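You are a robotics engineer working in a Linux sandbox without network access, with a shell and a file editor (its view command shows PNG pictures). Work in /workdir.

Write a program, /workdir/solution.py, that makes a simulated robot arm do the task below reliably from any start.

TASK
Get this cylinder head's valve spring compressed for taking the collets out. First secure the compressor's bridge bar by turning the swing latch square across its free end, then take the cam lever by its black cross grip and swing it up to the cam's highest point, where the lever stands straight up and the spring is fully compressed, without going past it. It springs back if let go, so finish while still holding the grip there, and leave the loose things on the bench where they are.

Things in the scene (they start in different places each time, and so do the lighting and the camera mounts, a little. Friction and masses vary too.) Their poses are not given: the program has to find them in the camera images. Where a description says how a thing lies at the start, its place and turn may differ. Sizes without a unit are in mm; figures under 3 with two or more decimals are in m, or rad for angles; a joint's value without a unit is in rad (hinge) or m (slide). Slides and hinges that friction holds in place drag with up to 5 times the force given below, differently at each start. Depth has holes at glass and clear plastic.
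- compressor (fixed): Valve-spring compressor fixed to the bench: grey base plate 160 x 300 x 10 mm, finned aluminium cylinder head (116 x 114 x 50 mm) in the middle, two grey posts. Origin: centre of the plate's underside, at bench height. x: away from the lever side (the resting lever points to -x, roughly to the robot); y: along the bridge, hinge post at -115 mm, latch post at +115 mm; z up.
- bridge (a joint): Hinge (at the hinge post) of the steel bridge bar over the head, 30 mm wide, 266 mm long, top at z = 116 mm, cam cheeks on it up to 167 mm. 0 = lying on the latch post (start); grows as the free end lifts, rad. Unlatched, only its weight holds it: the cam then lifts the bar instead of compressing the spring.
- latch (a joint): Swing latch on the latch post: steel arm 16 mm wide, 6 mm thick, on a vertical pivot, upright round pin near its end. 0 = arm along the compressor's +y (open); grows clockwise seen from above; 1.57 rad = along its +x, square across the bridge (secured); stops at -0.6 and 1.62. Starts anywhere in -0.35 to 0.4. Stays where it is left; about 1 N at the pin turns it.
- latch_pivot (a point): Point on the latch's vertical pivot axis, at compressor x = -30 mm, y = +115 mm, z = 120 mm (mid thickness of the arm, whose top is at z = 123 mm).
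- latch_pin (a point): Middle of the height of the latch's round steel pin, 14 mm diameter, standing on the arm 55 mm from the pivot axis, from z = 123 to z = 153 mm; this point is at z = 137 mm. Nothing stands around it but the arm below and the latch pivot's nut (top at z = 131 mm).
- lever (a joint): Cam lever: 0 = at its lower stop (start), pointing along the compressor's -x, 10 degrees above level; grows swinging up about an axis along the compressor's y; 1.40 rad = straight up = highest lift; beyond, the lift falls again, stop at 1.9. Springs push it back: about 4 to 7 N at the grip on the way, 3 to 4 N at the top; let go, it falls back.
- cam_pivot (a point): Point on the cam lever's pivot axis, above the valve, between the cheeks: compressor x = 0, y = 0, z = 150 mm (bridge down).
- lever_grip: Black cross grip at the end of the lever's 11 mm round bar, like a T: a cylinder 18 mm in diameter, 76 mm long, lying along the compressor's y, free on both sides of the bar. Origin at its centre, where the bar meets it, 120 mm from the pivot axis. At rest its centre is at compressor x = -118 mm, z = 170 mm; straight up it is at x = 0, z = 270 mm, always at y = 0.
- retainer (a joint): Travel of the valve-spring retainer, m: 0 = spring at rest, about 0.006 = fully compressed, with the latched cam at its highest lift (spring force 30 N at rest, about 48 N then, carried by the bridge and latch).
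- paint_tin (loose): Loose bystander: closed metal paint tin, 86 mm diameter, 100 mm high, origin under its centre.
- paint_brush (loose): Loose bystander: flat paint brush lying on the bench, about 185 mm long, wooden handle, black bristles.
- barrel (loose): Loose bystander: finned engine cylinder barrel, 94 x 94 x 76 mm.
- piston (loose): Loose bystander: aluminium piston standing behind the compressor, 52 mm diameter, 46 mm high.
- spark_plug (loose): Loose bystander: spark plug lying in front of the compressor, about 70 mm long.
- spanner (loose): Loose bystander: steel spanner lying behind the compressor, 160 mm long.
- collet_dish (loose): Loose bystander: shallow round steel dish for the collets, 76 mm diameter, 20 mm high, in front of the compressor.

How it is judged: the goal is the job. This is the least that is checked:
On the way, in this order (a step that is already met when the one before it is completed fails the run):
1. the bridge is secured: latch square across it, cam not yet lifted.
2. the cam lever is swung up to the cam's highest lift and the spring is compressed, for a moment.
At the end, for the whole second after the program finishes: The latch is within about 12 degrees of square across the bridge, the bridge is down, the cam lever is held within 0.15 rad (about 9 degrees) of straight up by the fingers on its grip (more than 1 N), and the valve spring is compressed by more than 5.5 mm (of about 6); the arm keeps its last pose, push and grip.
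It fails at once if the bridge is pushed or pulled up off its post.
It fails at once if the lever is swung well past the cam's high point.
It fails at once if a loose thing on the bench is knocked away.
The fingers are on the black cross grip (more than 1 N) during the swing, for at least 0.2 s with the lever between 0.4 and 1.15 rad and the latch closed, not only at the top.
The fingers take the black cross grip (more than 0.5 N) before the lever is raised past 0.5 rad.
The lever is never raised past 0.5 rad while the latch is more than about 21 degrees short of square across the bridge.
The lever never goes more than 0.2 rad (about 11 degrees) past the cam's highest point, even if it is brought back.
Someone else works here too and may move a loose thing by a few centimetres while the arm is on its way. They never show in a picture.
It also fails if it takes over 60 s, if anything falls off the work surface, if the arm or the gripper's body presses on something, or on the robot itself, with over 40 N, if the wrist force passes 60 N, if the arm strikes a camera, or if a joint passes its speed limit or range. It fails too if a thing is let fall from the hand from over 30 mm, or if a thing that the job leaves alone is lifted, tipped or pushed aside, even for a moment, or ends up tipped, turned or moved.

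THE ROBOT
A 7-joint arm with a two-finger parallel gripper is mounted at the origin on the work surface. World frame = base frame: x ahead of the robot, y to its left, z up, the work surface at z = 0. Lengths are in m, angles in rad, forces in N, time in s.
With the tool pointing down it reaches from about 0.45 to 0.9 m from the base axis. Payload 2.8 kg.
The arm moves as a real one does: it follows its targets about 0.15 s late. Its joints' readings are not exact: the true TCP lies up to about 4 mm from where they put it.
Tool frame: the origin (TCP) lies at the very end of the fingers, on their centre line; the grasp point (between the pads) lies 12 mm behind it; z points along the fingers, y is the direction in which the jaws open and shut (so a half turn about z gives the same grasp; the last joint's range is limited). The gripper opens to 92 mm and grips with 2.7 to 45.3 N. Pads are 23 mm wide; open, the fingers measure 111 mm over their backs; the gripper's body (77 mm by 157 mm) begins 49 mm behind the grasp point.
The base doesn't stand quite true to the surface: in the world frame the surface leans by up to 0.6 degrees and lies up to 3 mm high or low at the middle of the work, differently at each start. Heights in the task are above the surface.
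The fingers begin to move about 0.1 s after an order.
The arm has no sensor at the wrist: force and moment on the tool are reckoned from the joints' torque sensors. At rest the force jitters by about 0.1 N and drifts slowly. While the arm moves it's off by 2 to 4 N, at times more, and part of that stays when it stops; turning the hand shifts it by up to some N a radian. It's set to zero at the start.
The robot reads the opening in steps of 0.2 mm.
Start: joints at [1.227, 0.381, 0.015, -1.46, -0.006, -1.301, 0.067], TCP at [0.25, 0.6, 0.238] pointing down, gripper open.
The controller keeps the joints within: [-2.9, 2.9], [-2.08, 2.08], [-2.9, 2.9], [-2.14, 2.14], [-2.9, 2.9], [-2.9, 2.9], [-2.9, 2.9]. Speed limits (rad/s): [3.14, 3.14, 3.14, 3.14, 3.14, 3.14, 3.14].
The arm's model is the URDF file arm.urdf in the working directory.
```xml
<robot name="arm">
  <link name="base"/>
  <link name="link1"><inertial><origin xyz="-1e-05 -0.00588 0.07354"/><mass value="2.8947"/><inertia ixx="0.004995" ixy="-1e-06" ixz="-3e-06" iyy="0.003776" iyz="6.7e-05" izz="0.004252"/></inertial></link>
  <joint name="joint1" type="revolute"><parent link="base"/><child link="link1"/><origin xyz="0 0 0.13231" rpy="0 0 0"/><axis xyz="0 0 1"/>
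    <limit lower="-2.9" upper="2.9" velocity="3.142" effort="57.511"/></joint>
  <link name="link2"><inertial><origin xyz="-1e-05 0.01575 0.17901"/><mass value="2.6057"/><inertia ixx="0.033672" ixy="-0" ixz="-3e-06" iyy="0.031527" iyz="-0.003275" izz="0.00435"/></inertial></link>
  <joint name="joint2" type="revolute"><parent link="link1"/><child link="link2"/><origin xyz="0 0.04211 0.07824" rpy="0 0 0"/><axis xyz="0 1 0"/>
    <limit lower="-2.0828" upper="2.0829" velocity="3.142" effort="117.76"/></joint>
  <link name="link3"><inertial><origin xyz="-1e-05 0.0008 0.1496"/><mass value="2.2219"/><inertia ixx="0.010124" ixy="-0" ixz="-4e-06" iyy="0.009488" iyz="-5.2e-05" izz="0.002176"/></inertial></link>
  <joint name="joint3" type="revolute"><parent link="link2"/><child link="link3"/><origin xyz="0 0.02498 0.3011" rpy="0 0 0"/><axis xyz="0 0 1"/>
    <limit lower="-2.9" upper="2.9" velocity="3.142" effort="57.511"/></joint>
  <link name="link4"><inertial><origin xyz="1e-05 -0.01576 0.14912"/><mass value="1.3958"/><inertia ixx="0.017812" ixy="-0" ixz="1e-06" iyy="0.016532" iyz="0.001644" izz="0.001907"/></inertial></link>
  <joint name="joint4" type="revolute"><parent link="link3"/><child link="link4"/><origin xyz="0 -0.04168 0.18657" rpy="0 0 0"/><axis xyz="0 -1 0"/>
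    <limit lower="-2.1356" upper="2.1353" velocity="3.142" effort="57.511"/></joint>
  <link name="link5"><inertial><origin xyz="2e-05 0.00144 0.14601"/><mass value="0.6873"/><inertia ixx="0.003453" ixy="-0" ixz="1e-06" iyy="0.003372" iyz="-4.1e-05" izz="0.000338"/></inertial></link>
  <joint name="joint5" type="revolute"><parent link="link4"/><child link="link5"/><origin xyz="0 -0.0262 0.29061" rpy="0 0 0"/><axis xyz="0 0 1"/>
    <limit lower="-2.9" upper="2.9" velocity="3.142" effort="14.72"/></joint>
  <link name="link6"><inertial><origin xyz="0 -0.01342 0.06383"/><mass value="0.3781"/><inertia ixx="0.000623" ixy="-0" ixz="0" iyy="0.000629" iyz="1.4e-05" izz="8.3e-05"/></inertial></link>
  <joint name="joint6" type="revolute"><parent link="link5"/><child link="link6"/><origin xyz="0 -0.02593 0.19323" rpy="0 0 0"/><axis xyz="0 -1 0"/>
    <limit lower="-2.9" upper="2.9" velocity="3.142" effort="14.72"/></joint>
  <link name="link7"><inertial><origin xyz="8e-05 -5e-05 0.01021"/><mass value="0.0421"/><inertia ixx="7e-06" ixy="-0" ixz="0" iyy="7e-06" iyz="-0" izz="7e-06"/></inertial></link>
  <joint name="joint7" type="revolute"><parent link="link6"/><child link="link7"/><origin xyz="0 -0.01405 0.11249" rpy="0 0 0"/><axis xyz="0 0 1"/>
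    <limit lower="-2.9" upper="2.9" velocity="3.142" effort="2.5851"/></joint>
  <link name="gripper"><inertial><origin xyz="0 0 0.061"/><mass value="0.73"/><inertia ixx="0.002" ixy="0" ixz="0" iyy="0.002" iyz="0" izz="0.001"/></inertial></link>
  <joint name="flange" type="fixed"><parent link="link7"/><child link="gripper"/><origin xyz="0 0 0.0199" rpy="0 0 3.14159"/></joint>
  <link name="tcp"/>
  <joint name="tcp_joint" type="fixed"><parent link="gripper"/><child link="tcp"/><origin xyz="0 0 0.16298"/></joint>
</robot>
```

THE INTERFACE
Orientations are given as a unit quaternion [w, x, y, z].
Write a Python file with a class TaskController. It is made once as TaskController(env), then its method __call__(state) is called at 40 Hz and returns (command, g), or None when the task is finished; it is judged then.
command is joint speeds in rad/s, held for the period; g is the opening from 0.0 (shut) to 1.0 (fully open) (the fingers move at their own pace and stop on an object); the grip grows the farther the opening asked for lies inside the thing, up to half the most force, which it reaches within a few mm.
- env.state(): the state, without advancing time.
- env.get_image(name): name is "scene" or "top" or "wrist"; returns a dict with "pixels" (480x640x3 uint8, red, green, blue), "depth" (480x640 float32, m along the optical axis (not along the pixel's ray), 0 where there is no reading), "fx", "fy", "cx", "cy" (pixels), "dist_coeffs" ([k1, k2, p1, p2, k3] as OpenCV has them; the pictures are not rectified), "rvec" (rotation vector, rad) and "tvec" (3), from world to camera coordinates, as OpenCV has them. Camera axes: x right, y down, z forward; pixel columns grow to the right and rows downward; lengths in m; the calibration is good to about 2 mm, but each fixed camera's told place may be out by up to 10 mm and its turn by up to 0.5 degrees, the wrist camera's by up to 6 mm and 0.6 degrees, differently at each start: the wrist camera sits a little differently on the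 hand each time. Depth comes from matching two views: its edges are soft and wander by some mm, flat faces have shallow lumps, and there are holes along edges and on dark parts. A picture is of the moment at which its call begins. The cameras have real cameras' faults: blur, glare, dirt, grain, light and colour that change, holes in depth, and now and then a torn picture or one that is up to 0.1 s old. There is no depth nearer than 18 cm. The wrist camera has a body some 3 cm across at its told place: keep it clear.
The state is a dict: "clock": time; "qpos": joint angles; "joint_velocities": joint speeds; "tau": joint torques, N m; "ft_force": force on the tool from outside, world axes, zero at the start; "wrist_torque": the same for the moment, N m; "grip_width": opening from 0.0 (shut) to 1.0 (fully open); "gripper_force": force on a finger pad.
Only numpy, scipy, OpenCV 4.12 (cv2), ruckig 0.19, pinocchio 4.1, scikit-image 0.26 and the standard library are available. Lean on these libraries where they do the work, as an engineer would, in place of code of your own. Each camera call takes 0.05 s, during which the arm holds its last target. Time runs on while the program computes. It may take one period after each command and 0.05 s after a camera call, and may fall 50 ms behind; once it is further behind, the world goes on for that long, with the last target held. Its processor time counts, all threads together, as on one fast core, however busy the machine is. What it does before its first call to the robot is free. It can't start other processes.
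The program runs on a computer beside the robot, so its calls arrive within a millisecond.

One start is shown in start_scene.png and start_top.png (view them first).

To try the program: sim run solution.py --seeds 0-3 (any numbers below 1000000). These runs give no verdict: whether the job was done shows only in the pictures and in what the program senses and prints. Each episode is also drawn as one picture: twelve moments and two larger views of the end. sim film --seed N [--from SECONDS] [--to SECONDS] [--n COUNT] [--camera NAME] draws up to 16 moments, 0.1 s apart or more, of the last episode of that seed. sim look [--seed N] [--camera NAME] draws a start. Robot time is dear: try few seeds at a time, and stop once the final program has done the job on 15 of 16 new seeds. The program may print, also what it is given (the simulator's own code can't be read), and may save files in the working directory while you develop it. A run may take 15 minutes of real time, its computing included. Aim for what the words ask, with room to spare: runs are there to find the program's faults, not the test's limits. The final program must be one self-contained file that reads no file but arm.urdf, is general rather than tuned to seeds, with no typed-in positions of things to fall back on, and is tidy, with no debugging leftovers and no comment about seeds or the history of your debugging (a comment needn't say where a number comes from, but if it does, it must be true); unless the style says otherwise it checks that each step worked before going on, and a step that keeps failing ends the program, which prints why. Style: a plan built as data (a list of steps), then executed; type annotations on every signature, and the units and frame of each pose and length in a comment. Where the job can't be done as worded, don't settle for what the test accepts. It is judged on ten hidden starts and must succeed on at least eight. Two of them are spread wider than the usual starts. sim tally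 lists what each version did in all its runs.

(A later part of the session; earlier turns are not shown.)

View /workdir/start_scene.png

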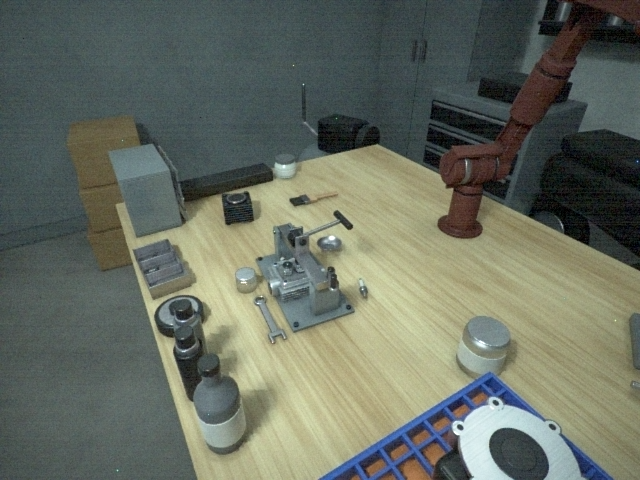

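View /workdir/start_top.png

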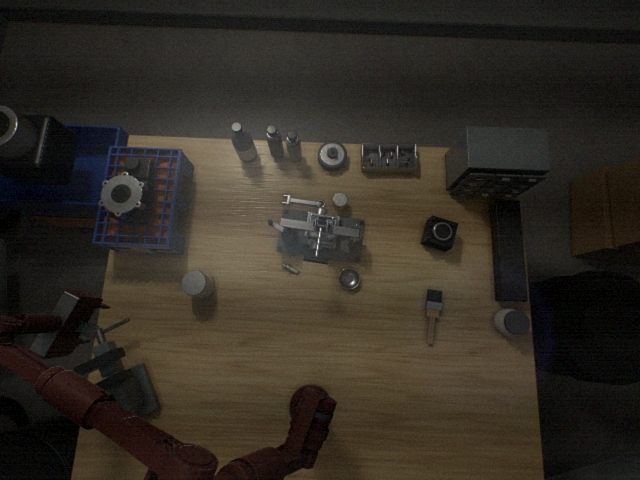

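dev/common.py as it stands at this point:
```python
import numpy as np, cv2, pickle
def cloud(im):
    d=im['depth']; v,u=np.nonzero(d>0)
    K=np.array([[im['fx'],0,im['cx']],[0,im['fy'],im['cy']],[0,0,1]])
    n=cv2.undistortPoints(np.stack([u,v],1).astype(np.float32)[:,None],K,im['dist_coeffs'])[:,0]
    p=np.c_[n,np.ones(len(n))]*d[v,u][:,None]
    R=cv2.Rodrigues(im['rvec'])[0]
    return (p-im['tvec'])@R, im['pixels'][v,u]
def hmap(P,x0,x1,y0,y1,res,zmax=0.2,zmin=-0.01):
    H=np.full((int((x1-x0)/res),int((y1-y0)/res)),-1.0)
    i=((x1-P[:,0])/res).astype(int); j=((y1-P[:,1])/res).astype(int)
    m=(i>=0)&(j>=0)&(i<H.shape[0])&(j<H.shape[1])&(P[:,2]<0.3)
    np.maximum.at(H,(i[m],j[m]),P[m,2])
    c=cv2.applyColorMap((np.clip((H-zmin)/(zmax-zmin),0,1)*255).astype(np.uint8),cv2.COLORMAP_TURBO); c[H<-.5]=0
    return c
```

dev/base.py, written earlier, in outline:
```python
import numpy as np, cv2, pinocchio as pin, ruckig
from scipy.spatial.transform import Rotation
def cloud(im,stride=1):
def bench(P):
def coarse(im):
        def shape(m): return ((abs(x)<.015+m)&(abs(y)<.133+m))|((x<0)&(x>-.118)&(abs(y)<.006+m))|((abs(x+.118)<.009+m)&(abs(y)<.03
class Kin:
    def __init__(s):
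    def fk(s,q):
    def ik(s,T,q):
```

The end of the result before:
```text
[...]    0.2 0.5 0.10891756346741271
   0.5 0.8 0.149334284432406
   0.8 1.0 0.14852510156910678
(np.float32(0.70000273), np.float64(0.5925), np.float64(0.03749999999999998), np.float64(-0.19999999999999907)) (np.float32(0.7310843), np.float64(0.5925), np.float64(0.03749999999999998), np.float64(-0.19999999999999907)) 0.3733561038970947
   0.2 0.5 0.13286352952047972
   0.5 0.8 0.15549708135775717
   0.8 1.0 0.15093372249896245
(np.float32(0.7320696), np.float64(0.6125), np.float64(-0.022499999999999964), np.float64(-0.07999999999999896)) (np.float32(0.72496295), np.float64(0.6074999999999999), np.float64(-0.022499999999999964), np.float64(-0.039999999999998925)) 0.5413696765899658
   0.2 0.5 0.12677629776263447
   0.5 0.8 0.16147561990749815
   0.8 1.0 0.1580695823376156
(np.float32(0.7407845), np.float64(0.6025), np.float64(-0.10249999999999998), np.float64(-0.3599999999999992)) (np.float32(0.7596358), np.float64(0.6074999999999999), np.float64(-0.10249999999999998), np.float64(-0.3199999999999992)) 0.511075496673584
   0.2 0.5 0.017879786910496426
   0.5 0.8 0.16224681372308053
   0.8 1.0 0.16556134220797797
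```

```bash
cd /workdir; sim run dev/probe1.py --seeds 0-2; cat > dev/v1.py <<'E'
from common import *
import sys
for i in range(3):
    d=pickle.load(open(f'data/p1_{i}.pkl','rb')); x,y,yaw=d['c']
    a=[];b=[]
    for st,im,im2 in d['views']:
        P,c=cloud(im); P=P-[x,y,0]; P[:,:2]=P[:,:2]@np.array([[np.cos(yaw),-np.sin(yaw)],[np.sin(yaw),np.cos(yaw)]])
        a.append(im['pixels'][...,::-1]); b.append(cv2.resize(hmap(P,-.165,.135,-.19,.21,0.00125),(640,480),interpolation=0))
    cv2.imwrite(f'pics/v{i}.png',np.vstack([np.hstack(a[:3]),np.hstack(b[:3]),np.hstack(a[3:]),np.hstack(b[3:])]))
E
python dev/v1.py
```

View /workdir/pics/v0.png

```text
seed 0: ran (13.83 s, 0.13 s of it while the program computed)
  peaks (forces smoothed over 0.04 s; joint_speed as a share of its limit): {'wrist_N': 2.02, 'joint_speed': 0.64}
  printed:
    0.75041586 0.6074999999999999 -0.10249999999999998 -0.3199999999999992
    3.6333 [ 0.0017 -0.0001 -0.0003  0.0003 -0.0031 -0.0011 -0.0015] [-1.72  0.51 -0.69] [-0.11  0.23  0.02 -1.4  -0.   -1.51 -1.34]
    5.0333 [ 0.0004 -0.0001 -0.0026  0.0002 -0.0024 -0.0026 -0.001 ] [-1.68 -0.39  0.62] [-0.09  0.26  0.02 -1.54 -0.   -1.35 -1.32]
    7.0333 [ 0.0009  0.0001 -0.003   0.0002 -0.0028 -0.0025 -0.0001] [ 3.38 -5.26  0.61] [-0.09  0.26  0.02 -1.54 -0.   -1.35  0.25]
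    9.0333 [ 0.0004  0.0002 -0.0024  0.     -0.0028 -0.0025 -0.0008] [ -2.46 -10.26   0.55] [-0.09  0.26  0.02 -1.54 -0.   -1.35  1.82]
    10.4333 [ 0.0002 -0.0002 -0.0023  0.0001 -0.0028 -0.0024 -0.001 ] [ -2.18 -10.98   1.37] [ 0.06  0.33  0.02 -1.54 -0.01 -1.26  1.97]
    12.4333 [ 0.0005  0.     -0.0028  0.0002 -0.0029 -0.0024 -0.0014] [ 4.7  -5.45 -1.05] [ 0.06  0.33  0.02 -1.54 -0.01 -1.26  0.4 ]
seed 1: ran (13.68 s, 0.06 s of it while the program computed)
  peaks (forces smoothed over 0.04 s; joint_speed as a share of its limit): {'wrist_N': 1.81, 'joint_speed': 0.64}
  printed:
    0.7124303 0.5575 -0.012500000000000011 0.3200000000000014
    3.4333 [-0.0017 -0.0001 -0.0003  0.0003 -0.0028 -0.003  -0.0014] [0.9  3.4  0.38] [ 0.03  0.11  0.02 -1.54 -0.   -1.49 -1.85]
    4.8333 [-0.001  -0.0001 -0.0026  0.0002 -0.0024 -0.0026 -0.0008] [0.3  3.05 0.56] [ 0.04  0.13  0.02 -1.69 -0.   -1.32 -1.83]
    6.8333 [-0.0017  0.0001 -0.0025 -0.     -0.0028 -0.0025  0.0001] [-3.91  1.19  0.78] [ 0.04  0.13  0.02 -1.69 -0.   -1.32 -0.26]
    8.8333 [-0.0018  0.0002 -0.0024  0.0001 -0.0029 -0.0025 -0.0007] [-5.74  4.51  1.75] [ 0.04  0.13  0.02 -1.69 -0.   -1.32  1.31]
    10.2833 [-0.002   0.     -0.0022  0.0001 -0.0028 -0.0028 -0.001 ] [-5.65  3.58  0.87] [ 0.23  0.11  0.02 -1.82 -0.   -1.21  1.5 ]
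    12.2833 [-0.0012 -0.0001 -0.0033 -0.     -0.0027 -0.0025 -0.001 ] [-2.07 -1.31 -0.59] [ 0.23  0.11  0.02 -1.82 -0.   -1.21 -0.07]
seed 2: ran (13.56 s, 0.08 s of it while the program computed)
  peaks (forces smoothed over 0.04 s; joint_speed as a share of its limit): {'wrist_N': 2.06, 'joint_speed': 0.64}
  printed:
    0.71567655 0.5925 0.03749999999999998 -0.19999999999999907
    3.3583 [ 0.0032 -0.0001 -0.0003  0.0003  0.0004  0.0016 -0.0016] [ 1.17 -1.2   0.43] [ 0.13  0.18  0.02 -1.46 -0.   -1.5  -1.22]
    4.7583 [ 0.0013 -0.0001 -0.0027  0.0002 -0.     -0.     -0.001 ] [ 1.77 -0.43  3.08] [ 0.14  0.21  0.02 -1.59 -0.   -1.34 -1.21]
    6.7583 [ 0.0019  0.0001 -0.0025  0.0001 -0.0001  0.     -0.0001] [-0.31 -2.45  0.5 ] [ 0.14  0.21  0.02 -1.59 -0.   -1.34  0.36]
    8.7583 [ 0.0013  0.0002 -0.0024 -0.     -0.     -0.     -0.0009] [-2.34 -0.29  0.71] [ 0.14  0.21  0.02 -1.59 -0.   -1.34  1.93]
    10.1583 [ 0.001  -0.0002 -0.0022  0.     -0.      0.0002 -0.0011] [-3.13 -0.13  0.21] [ 0.3   0.31  0.02 -1.57 -0.01 -1.26  2.09]
    12.1583 [ 0.0014  0.     -0.0028  0.0002 -0.0001  0.0002 -0.0013] [-1.44 -2.13 -0.18] [ 0.3   0.31  0.02 -1.57 -0.01 -1.26  0.52]
seed 0 drawn, picture: /workdir/pics/film_7_0.png
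seed 1 drawn, picture: /workdir/pics/film_7_1.png
seed 2 drawn, picture: /workdir/pics/film_7_2.png
3 run
```

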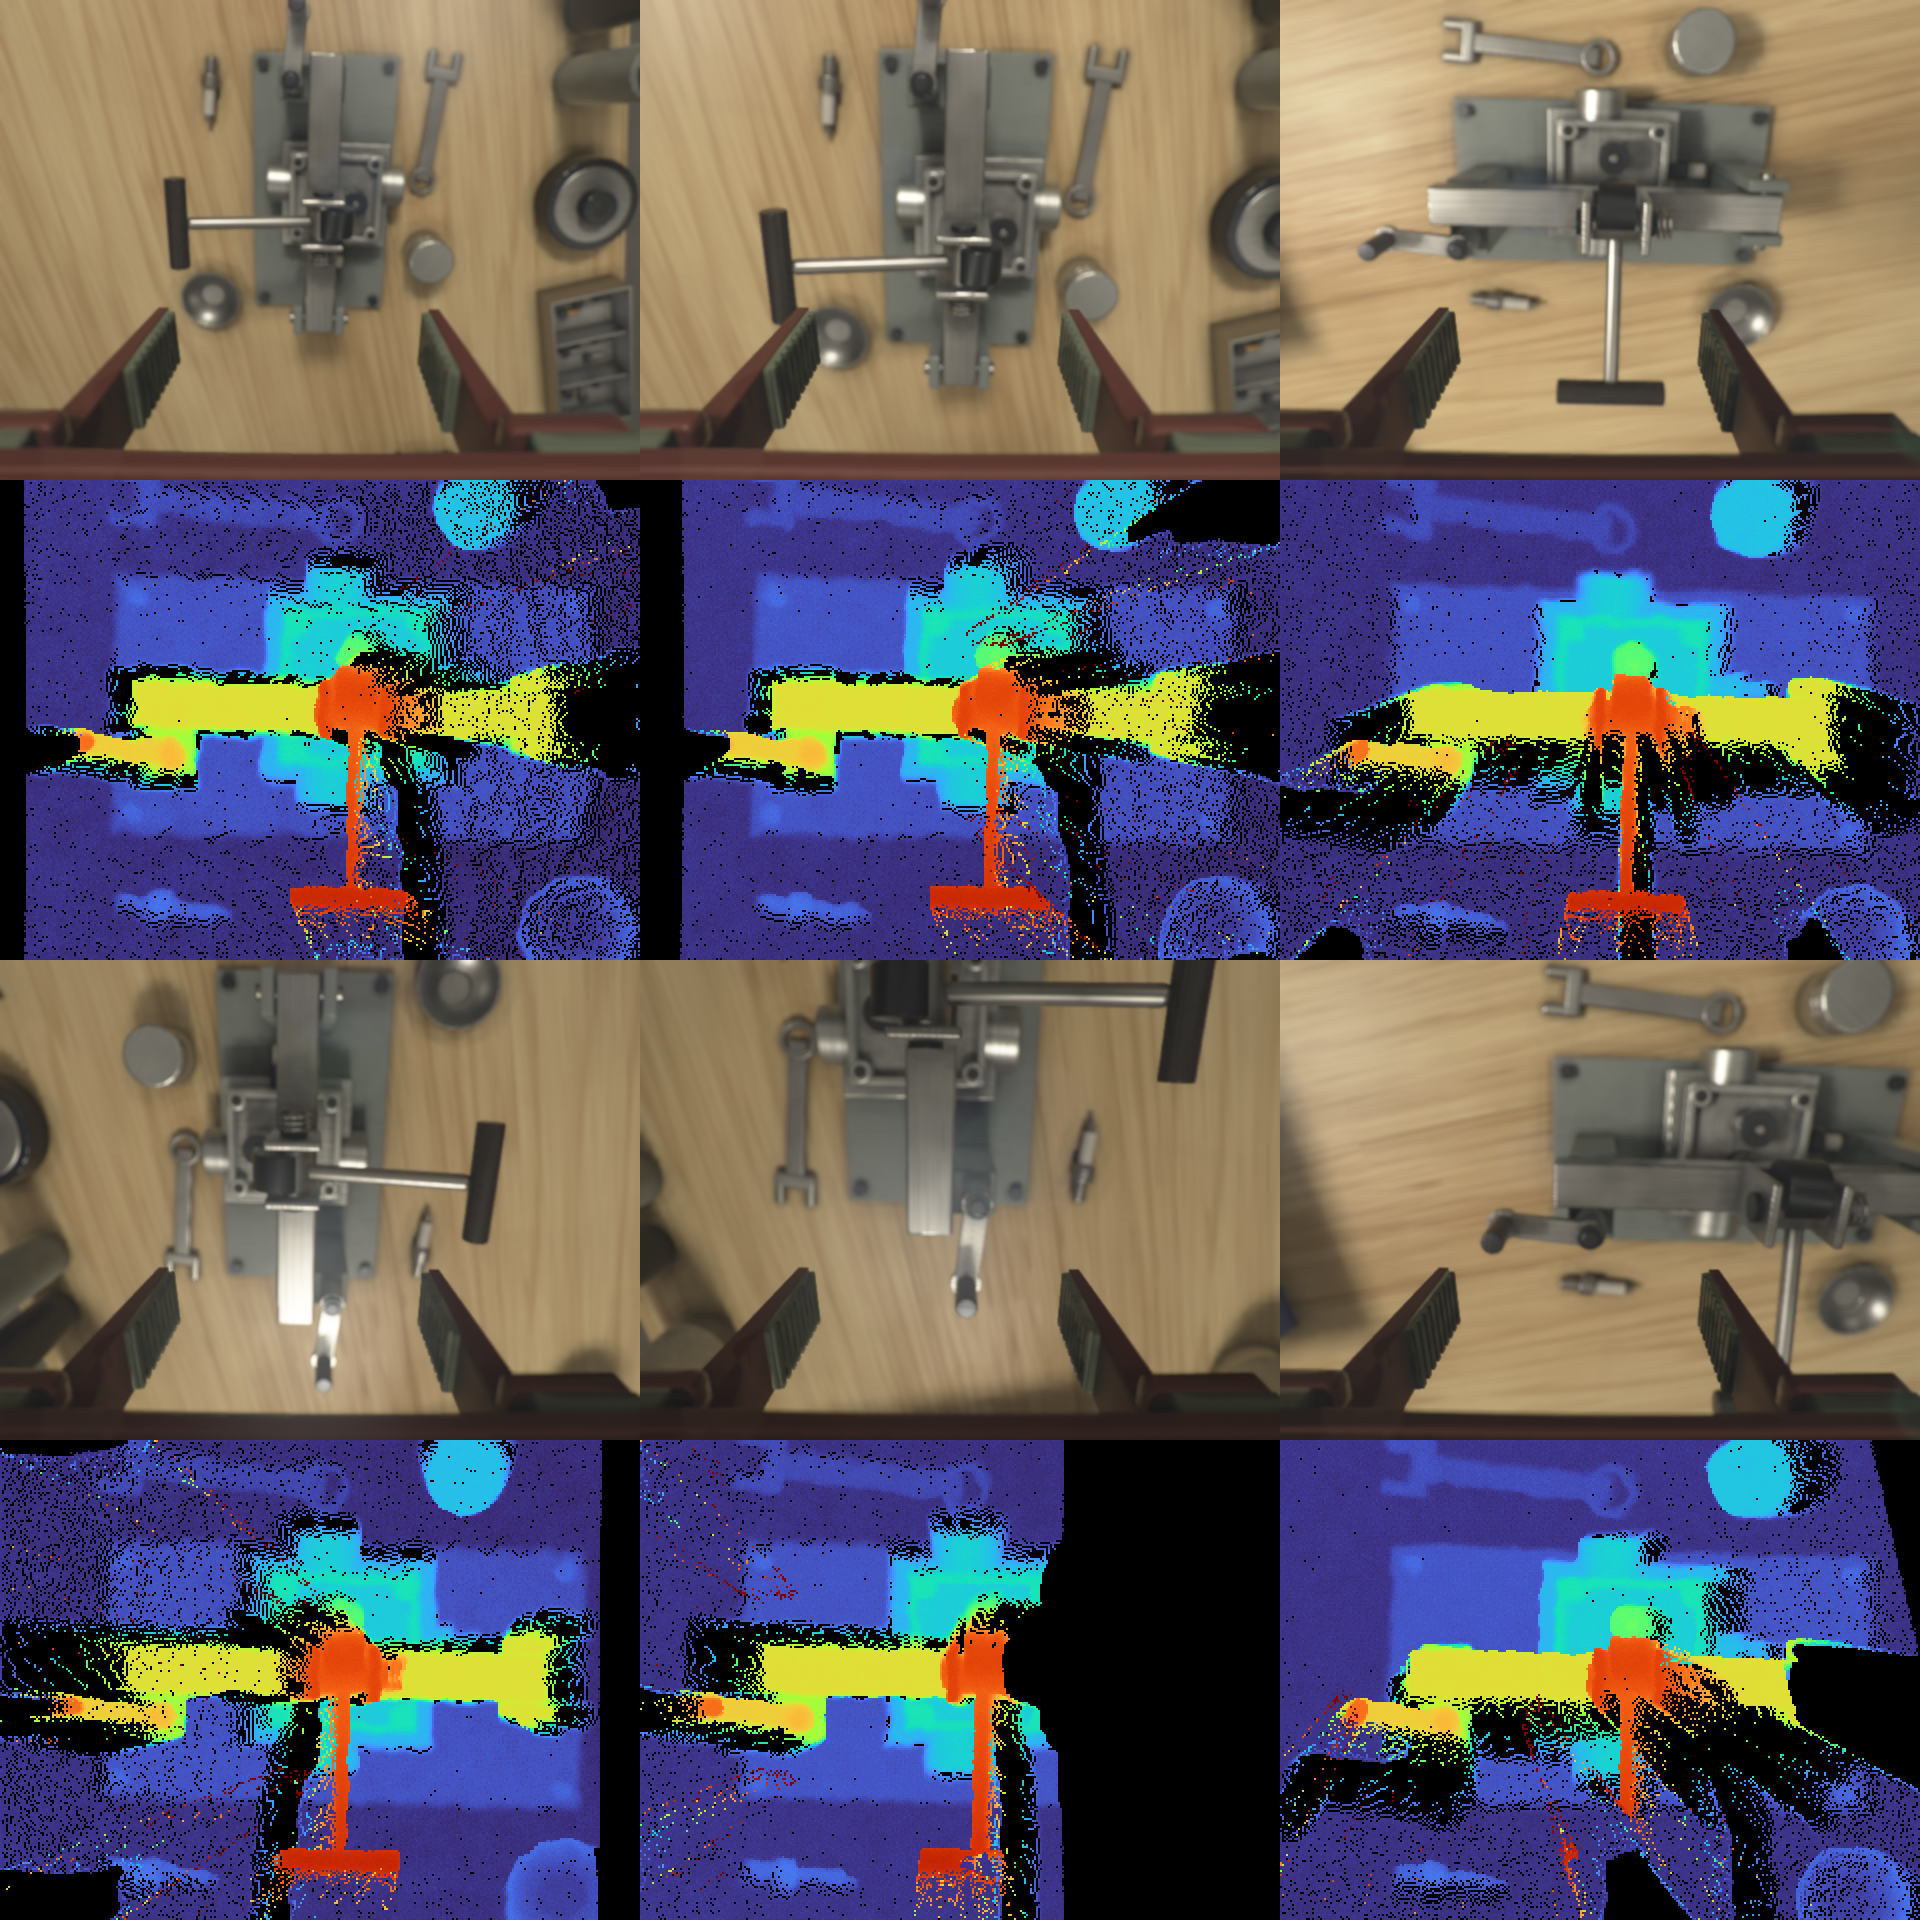

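```bash
cd /workdir; cat > dev/t2.py <<'E'
from base import *
import pickle,time
from scipy.optimize import least_squares
np.set_printoptions(suppress=True,precision=2,linewidth=200)
def box(p,c,h):
    q=np.abs(p-c)-h; return np.linalg.norm(np.maximum(q,0),axis=1)+np.minimum(q.max(1),0)
def cyl(p,c,a,r,hl):
    t=(p-c)@a; q=np.c_[np.linalg.norm(p-c-np.outer(t,a),axis=1)-r,np.abs(t)-hl]
    return np.linalg.norm(np.maximum(q,0),axis=1)+np.minimum(q.max(1),0)
a=np.array([-np.cos(.1708),0,np.sin(.1708)]); piv=np.array([0,0,.15])
def sdf(p):
    return np.min([box(p,[0,0,.106],[.015,.133,.01]),cyl(p,piv+a*.06,a,.0055,.06),cyl(p,piv+a*.12,np.array([0,1,0]),.009,.038)],0)
def fit(im,c):
    P=cloud(im,2); P=P[np.hypot(P[:,0]-c[0],P[:,1]-c[1])<0.26]
    b=bench(P); n=np.array([-b[0],-b[1],1]); n/=np.linalg.norm(n)
    R=Rotation.align_vectors([n],[[0,0,1]])[0].as_matrix()@Rotation.from_euler('z',c[2]).as_matrix(); o=np.array([c[0],c[1],b@[c[0],c[1],1]]); z0=o[2]
    for gate,fs in((.025,.004),(.008,.0015),(.004,.001)):
        p=(P-o)@R
        m=(sdf(p)<gate)&(((p[:,2]>.111)&(p[:,2]<.120)&(abs(p[:,1])>.04)&(abs(p[:,1])<.095))|((p[:,0]<-.04)&(p[:,2]>.15)))
        p=p[m]
        f=lambda v: sdf((p-v[:3])@Rotation.from_euler('z',v[3]).as_matrix())
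        v=least_squares(f,np.zeros(4),loss='soft_l1',f_scale=fs,x_scale=[1,1,1,10]).x
        o=o+R@v[:3]; R=R@Rotation.from_euler('z',v[3]).as_matrix()
    r=f(v); p=(P-o)@R
    d=p[:,:2]-[-.03,.115]; m=(abs(p[:,2]-.151)<.006)&(abs(np.hypot(*d.T)-.055)<.012)
    pin_=np.median(d[m],0) if m.any() else np.zeros(2)
    g=p[(abs(p[:,0]+.118)<.012)&(abs(p[:,2]-.175)<.007)&(abs(p[:,1])<.06)]
    return o*1e3,np.degrees(Rotation.from_matrix(R).as_euler('xyz')),round(z0*1e3,1),len(r),(abs(r)<.002).mean().round(2),'pin',m.sum(),round(np.hypot(*pin_)*1e3,1),round(np.arctan2(*pin_),3),(np.percentile(g[:,1],[2,98])*1e3 if len(g) else 0)
for i in range(3):
    d=pickle.load(open(f'data/p1_{i}.pkl','rb')); print(d['c'])
    for st,im,im2 in d['views']:
        t=time.time()
        for x in(im,im2): print(*fit(x,d['c']))
print(time.time()-t)
E
python dev/t2.py
```

View /workdir/pics/v1.png

```text
(np.float64(0.5925), np.float64(0.03749999999999998), np.float64(-0.19999999999999907))
[581.04  26.26  -1.71] [  0.23  -0.28 -13.67] -1.0 1328 0.91 pin 39 54.2 0.07 [-34.07  36.68]
[581.52  29.59  -1.73] [  0.2   -0.29 -11.81] -1.0 1302 0.91 pin 34 51.6 0.194 [-33.06  37.21]
[581.24  28.58  -1.56] [  0.22  -0.3  -12.27] -1.0 2044 0.94 pin 0 0.0 0.0 [-30.23  37.84]
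[580.82  28.02  -1.58] [  0.2   -0.28 -12.75] -1.0 2054 0.95 pin 0 0.0 0.0 [-31.66  37.54]
[576.52  31.39  -1.54] [ -0.02  -0.04 -13.04] -1.1 2146 0.95 pin 68 52.5 0.132 [-34.43  34.28]
[576.54  31.83  -1.47] [ -0.02  -0.05 -12.9 ] -1.1 2142 0.94 pin 71 52.0 0.132 [-34.97  34.3 ]
[579.35  36.43  -1.63] [  0.2    0.29 -12.75] -1.1 2413 0.94 pin 40 51.9 0.122 [-36.52  33.57]
[579.44  35.95  -1.63] [  0.19   0.29 -13.21] -1.1 2409 0.95 pin 50 51.2 0.089 [-36.81  33.16]
[579.06  35.88  -1.36] [  0.25   0.23 -13.13] -1.1 2541 0.98 pin 94 52.2 0.105 [-4.72 36.31]
[578.95  35.77  -1.36] [  0.23   0.23 -13.18] -1.0 2558 0.97 pin 89 52.3 0.105 [-3.88 36.14]
[576.01  30.33  -0.56] [ -0.19  -0.16 -13.15] 0.2 1937 0.98 pin 116 55.2 0.128 [30.58 38.03]
[576.07  30.77  -0.53] [ -0.19  -0.14 -13.  ] 0.2 1933 0.98 pin 111 55.2 0.14 [30.79 37.98]
(np.float64(0.5575), np.float64(-0.012500000000000011), np.float64(0.3200000000000014))
[557.37 -31.68   1.69] [-0.23  0.7  15.14] 2.8 1350 0.91 pin 34 53.4 -0.198 [-32.59  37.05]
[556.63 -27.34   1.68] [-0.23  0.7  17.96] 2.8 1307 0.9 pin 32 49.7 -0.061 [-30.13  38.19]
[556.54 -29.65   1.52] [-0.22  0.7  15.84] 2.4 1995 0.94 pin 0 0.0 0.0 [-22.53  37.75]
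[556.54 -29.13   1.46] [-0.24  0.7  16.02] 2.4 2023 0.94 pin 0 0.0 0.0 [-22.82  37.22]
[556.83 -19.4    1.37] [ 0.13  0.65 16.81] 2.5 2279 0.96 pin 65 51.7 -0.072 [-34.98  34.69]
[556.97 -19.29   1.44] [ 0.13  0.64 16.36] 2.5 2252 0.95 pin 66 51.9 -0.101 [-34.81  34.03]
[564.88 -22.05   1.41] [ 0.07  0.41 15.51] 2.7 2466 0.94 pin 52 51.0 -0.18 [-37.28  31.84]
[565.19 -22.05   1.39] [ 0.07  0.42 15.22] 2.7 2479 0.94 pin 46 51.3 -0.202 [-36.98  31.36]
[565.04 -19.96   1.15] [ 0.1   0.35 17.05] 2.2 2219 0.97 pin 103 51.5 -0.096 [ 3.18 36.65]
[564.99 -20.74   1.16] [ 0.09  0.36 16.45] 2.3 2264 0.97 pin 103 51.4 -0.126 [ 3.64 36.82]
[557.01 -20.18   1.38] [-0.06  0.5  16.35] 2.7 2036 0.98 pin 106 53.1 -0.073 [32.52 36.34]
[556.84 -19.82   1.39] [-0.06  0.5  16.57] 2.7 2040 0.97 pin 108 52.7 -0.059 [33.99 39.57]
(np.float64(0.6074999999999999), np.float64(-0.10249999999999998), np.float64(-0.3199999999999992))
[ 591.53 -106.48    4.57] [ -0.06   0.63 -20.52] 5.3 1387 0.91 pin 21 50.4 0.372 [-32.31  37.73]
[ 591.4  -107.16    4.56] [ -0.04   0.6  -21.15] 5.3 1375 0.92 pin 18 49.9 0.302 [-32.27  37.43]
[ 591.17 -108.54    4.37] [ -0.05   0.6  -22.26] 5.1 2165 0.94 pin 0 0.0 0.0 [-34.09  37.07]
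[ 591.43 -108.03    4.33] [ -0.05   0.6  -22.11] 5.1 2169 0.95 pin 0 0.0 0.0 [-34.33  37.09]
[ 591.72 -102.86    4.26] [  0.61   0.25 -21.78] 5.1 2262 0.96 pin 76 52.7 0.303 [-34.48  34.85]
[ 591.66 -102.33    4.32] [  0.6    0.28 -21.66] 5.0 2267 0.95 pin 86 52.0 0.309 [-33.27  34.67]
[ 595.95 -102.4     4.41] [  0.25  -0.3  -22.17] 5.4 2499 0.96 pin 39 50.4 0.269 [-38.26  33.3 ]
[ 596.16 -102.78    4.39] [  0.22  -0.32 -22.39] 5.4 2472 0.95 pin 41 50.9 0.248 [-38.07  33.22]
[ 595.49 -102.46    4.24] [  0.28  -0.39 -22.03] 5.2 2466 0.97 pin 93 51.0 0.266 [-3.12 36.59]
[ 596.2  -101.55    4.32] [  0.25  -0.39 -21.3 ] 5.2 2454 0.98 pin 96 51.2 0.302 [-1.79 37.11]
[ 591.75 -103.07    3.74] [  0.48   0.19 -21.92] 4.7 1949 0.98 pin 110 54.2 0.297 [20.62 38.53]
[ 591.69 -103.33    3.69] [  0.5    0.18 -21.93] 4.7 1949 0.98 pin 120 54.3 0.298 [20.38 38.51]
0.30193328857421875
```

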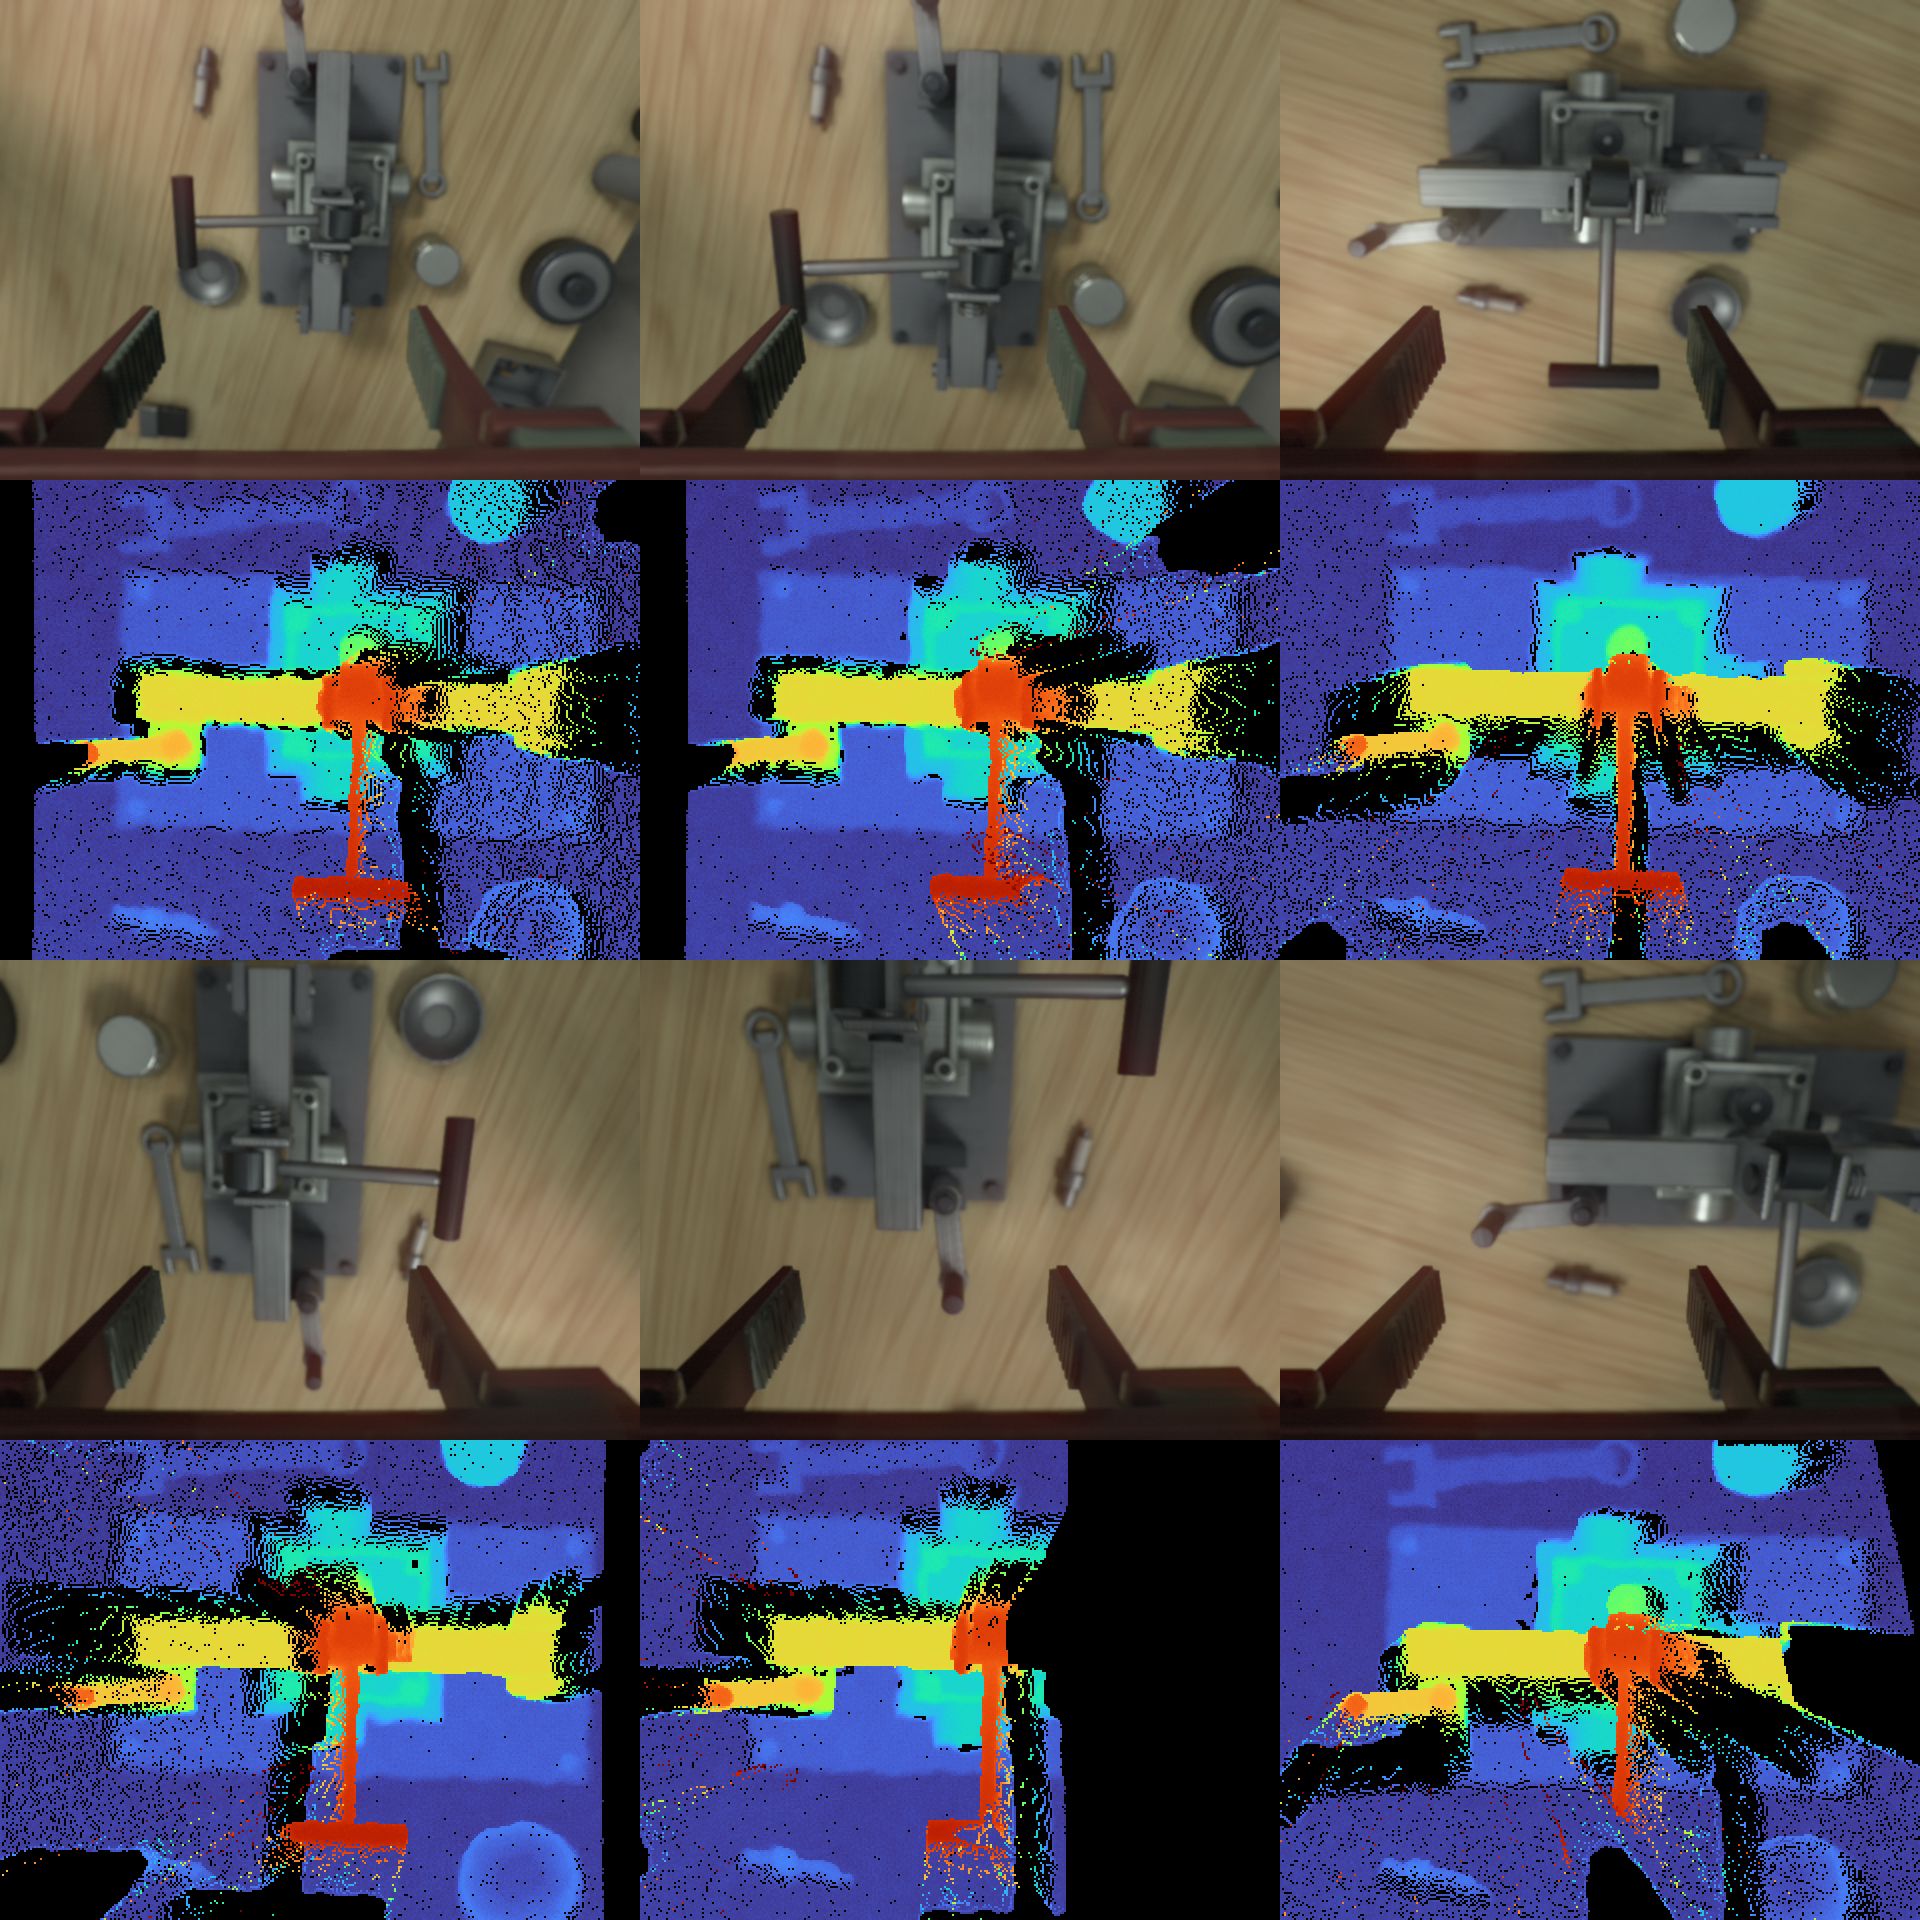

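```bash
cd /workdir; cat > dev/t3.py <<'E'
from base import *
import pickle,time
np.set_printoptions(suppress=True,precision=2,linewidth=200)
def fit(im,c):
    P=cloud(im,1); P=P[np.hypot(P[:,0]-c[0],P[:,1]-c[1])<0.26]
    b=bench(P); n=np.array([-b[0],-b[1],1]); n/=np.linalg.norm(n)
    R=Rotation.align_vectors([n],[[0,0,1]])[0].as_matrix()@Rotation.from_euler('z',c[2]).as_matrix(); o=np.array([c[0],c[1],b@[c[0],c[1],1]])
    P=P[(P-o)@n>.1]
    for g in(.025,.015,.008,.005,.005):
        x,y,z=((P-o)@R).T
        br=(abs(z-.116)<.003)&(abs(x)<.015+g)&(abs(y)>.045)&(abs(y)<.09)
        up=z-(.15-x*.172)
        bar=(abs(up-.005)<.004)&(x<-.04)&(x>-.1)&(abs(y)<.0055+g)
        gr=(abs(z-.178)<.004)&(abs(x+.118)<.009+g)&(abs(y)>.012)&(abs(y)<.04)
        A=[];B=[]
        for m,k in((br&(y>0),0),(br&(y<0),0),(bar,1),(gr&(y>0),2),(gr&(y<0),2)):
            if m.sum()<20: continue
            xm,ym=x[m].mean(),y[m].mean()
            if k==1: A.append([0,1,xm]); B.append(ym)
            else: A.append([1,0,-ym]); B.append(xm+(.118 if k else 0))
        v=np.linalg.lstsq(np.array(A),np.array(B),rcond=None)[0]
        o=o+R@[v[0],v[1],0]; R=R@Rotation.from_euler('z',v[2]).as_matrix()
    p=(P-o)@R
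    d=p[:,:2]-[-.03,.115]; m=(abs(p[:,2]-.152)<.004)&(abs(np.hypot(*d.T)-.055)<.012)
    pin_=np.median(d[m],0) if m.any() else np.zeros(2)
    nut=(abs(p[:,2]-.131)<.003)&(np.hypot(*d.T)<.015)
    return o*1e3,np.degrees(Rotation.from_matrix(R).as_euler('xyz'))[2:],br.sum(),bar.sum(),gr.sum(),np.array(B)*1e3,'pin',m.sum(),round(np.hypot(*pin_)*1e3,1),round(np.arctan2(*pin_),3),'nut',d[nut].mean(0)*1e3
for i in range(3):
    d=pickle.load(open(f'data/p1_{i}.pkl','rb')); print(d['c'])
    for st,im,im2 in d['views']:
        t=time.time()
        for x in(im,im2): print(*fit(x,d['c']))
print(time.time()-t)
E
python dev/t3.py
```

```text
(np.float64(0.5925), np.float64(0.03749999999999998), np.float64(-0.19999999999999907))
[582.57  28.04  -1.07] [-13.43] 2277 490 839 [-1.03 -1.09 -0.    0.86  1.26] pin 117 52.0 0.079 nut [-2.69 -0.92]
[582.64  28.38  -1.04] [-13.44] 2212 515 799 [-0.97 -1.04 -0.    0.83  1.18] pin 115 51.5 0.076 nut [-1.87 -0.96]
[582.74  28.94  -1.02] [-13.14] 3317 878 1404 [-1.09 -1.03 -0.    0.95  1.16] pin 0 0.0 0.0 nut [-1.19 -2.04]
[582.54  29.04  -1.06] [-13.25] 3350 914 1418 [-1.12 -1.03 -0.    1.03  1.12] pin 0 0.0 0.0 nut [-0.52 -1.54]
[579.63  31.36  -1.08] [-12.72] 4102 773 1042 [-0.94 -0.78 -0.    1.07  0.65] pin 223 52.6 0.076 nut [-1.17 -1.41]
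[579.53  31.35  -1.07] [-12.67] 4129 763 1071 [-0.77 -0.74  0.    0.79  0.72] pin 226 51.8 0.087 nut [-1.3  -1.56]
[580.69  34.43  -1.11] [-12.9] 4145 1024 1591 [-0.78 -0.81  0.    0.75  0.84] pin 125 53.5 0.09 nut [-0.49  0.14]
[580.69  34.66  -1.03] [-12.84] 4135 1015 1584 [-0.78 -0.83  0.    0.73  0.88] pin 147 52.8 0.067 nut [-0.15  1.1 ]
[584.22  40.07  -0.99] [-9.51] 3228 2525 1753 [ 0.01 -0.   -0.  ] pin 306 50.1 0.233 nut [ 2.63 -3.38]
[584.05  39.66  -1.01] [-9.75] 3240 2516 1748 [ 0. -0. -0.] pin 315 50.6 0.231 nut [ 2.82 -2.63]
[580.72  31.58   0.2 ] [-13.01] 4908 972 150 [-2.49 -0.84 -0.    3.33] pin 393 52.7 0.052 nut [-3.58 -0.39]
[580.88  32.03   0.17] [-12.85] 4903 947 137 [-2.47 -0.82  0.    3.31] pin 373 52.7 0.065 nut [-2.54 -0.4 ]
(np.float64(0.5575), np.float64(-0.012500000000000011), np.float64(0.3200000000000014))
[556.86 -27.04   2.89] [16.78] 2162 495 820 [-1.17 -0.82 -0.    1.39  0.6 ] pin 110 49.5 -0.132 nut [-0.39 -1.6 ]
[556.83 -27.06   2.9 ] [16.83] 2104 472 796 [-1.29 -1.15 -0.    1.28  1.16] pin 99 49.7 -0.144 nut [-0.92 -0.47]
[557.18 -26.43   2.54] [16.4] 3196 900 1039 [-1.72 -1.64 -0.    1.26  2.1 ] pin 0 0.0 0.0 nut [-1.89 -1.82]
[557.21 -26.04   2.54] [16.7] 3275 901 1055 [-1.61 -1.42  0.    1.32  1.7 ] pin 0 0.0 0.0 nut [-0.85 -1.95]
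[559.14 -18.74   2.46] [16.71] 4384 850 1009 [-1.24 -1.09 -0.    1.37  0.96] pin 212 51.9 -0.124 nut [-1.46 -0.61]
[559.38 -19.16   2.45] [16.47] 4402 805 1073 [-1.03 -0.97 -0.    1.08  0.93] pin 211 53.1 -0.141 nut [-2.14 -0.13]
[566.05 -21.72   2.59] [16.5] 4340 977 1443 [-1.26 -1.2   0.    1.32  1.14] pin 138 52.0 -0.132 nut [-0.48  0.49]
[566.12 -21.57   2.61] [16.5] 4252 1013 1441 [-1.23 -1.11  0.    1.34  1.  ] pin 126 51.7 -0.149 nut [-1.79  0.11]
[567.71 -13.2    2.16] [21.] 3194 2392 1076 [ 0. -0. -0.] pin 307 48.8 0.032 nut [ 4.   -4.38]
[567.69 -13.18   2.17] [21.] 3264 2378 1132 [ 0.01 -0.    0.  ] pin 317 48.2 0.031 nut [ 3.87 -4.57]
[558.14 -16.65   2.74] [17.29] 4798 1291 22 [ 0.69  0.21  0.   -0.9 ] pin 338 50.7 -0.07 nut [ 0.49 -2.29]
[558.01 -16.02   2.74] [17.82] 4750 1318 20 [ 1.09  0.31  0.   -1.4 ] pin 340 50.4 -0.04 nut [ 1.35 -3.08]
(np.float64(0.6074999999999999), np.float64(-0.10249999999999998), np.float64(-0.3199999999999992))
[ 592.92 -106.39    5.44] [-21.6] 2248 487 959 [-1.09 -1.21 -0.    0.86  1.43] pin 59 48.1 0.283 nut [-1.65 -1.46]
[ 592.5  -107.02    5.43] [-21.81] 2235 505 962 [-1.26 -1.3  -0.    1.06  1.5 ] pin 41 48.6 0.249 nut [-2.25 -0.68]
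[ 593.34 -106.56    5.2 ] [-22.03] 3438 857 1504 [-1.25 -1.08  0.    1.22  1.12] pin 0 0.0 0.0 nut [-1.41 -0.91]
[ 593.5  -106.15    5.19] [-21.86] 3406 893 1524 [-1.31 -1.09  0.    1.35  1.06] pin 0 0.0 0.0 nut [-1.46 -1.22]
[ 594.6  -103.06    5.05] [-21.42] 4311 809 1121 [-0.81 -0.59  0.    1.    0.4 ] pin 233 51.7 0.267 nut [-0.58 -1.08]
[ 594.53 -103.      5.06] [-21.51] 4288 781 1069 [-0.95 -0.81 -0.    1.05  0.71] pin 271 51.5 0.264 nut [-1.14 -1.84]
[ 596.65 -103.76    5.38] [-21.62] 4291 976 1628 [-1.33 -1.27  0.    1.41  1.19] pin 117 51.5 0.258 nut [-0.09 -0.14]
[ 596.73 -103.71    5.38] [-21.55] 4251 985 1604 [-1.27 -1.08  0.    1.43  0.92] pin 119 51.3 0.269 nut [ 0.03 -0.59]
[602.26 -98.38   5.12] [-17.66] 3284 2544 1448 [ 0.01 -0.   -0.  ] pin 273 49.5 0.436 nut [ 3.21 -3.5 ]
[602.36 -98.26   5.14] [-17.57] 3317 2532 1462 [-0.  0.  0.] pin 289 49.9 0.447 nut [ 3.63 -4.09]
[ 596.73 -102.47    4.65] [-21.41] 4844 678 298 [-2.33 -0.92 -0.    3.25] pin 364 51.3 0.24 nut [-3.66 -2.52]
[ 596.73 -102.39    4.7 ] [-21.21] 4830 701 299 [-2.22 -0.88  0.    3.06] pin 377 51.5 0.257 nut [-2.82 -2.7 ]
0.1332411766052246
```

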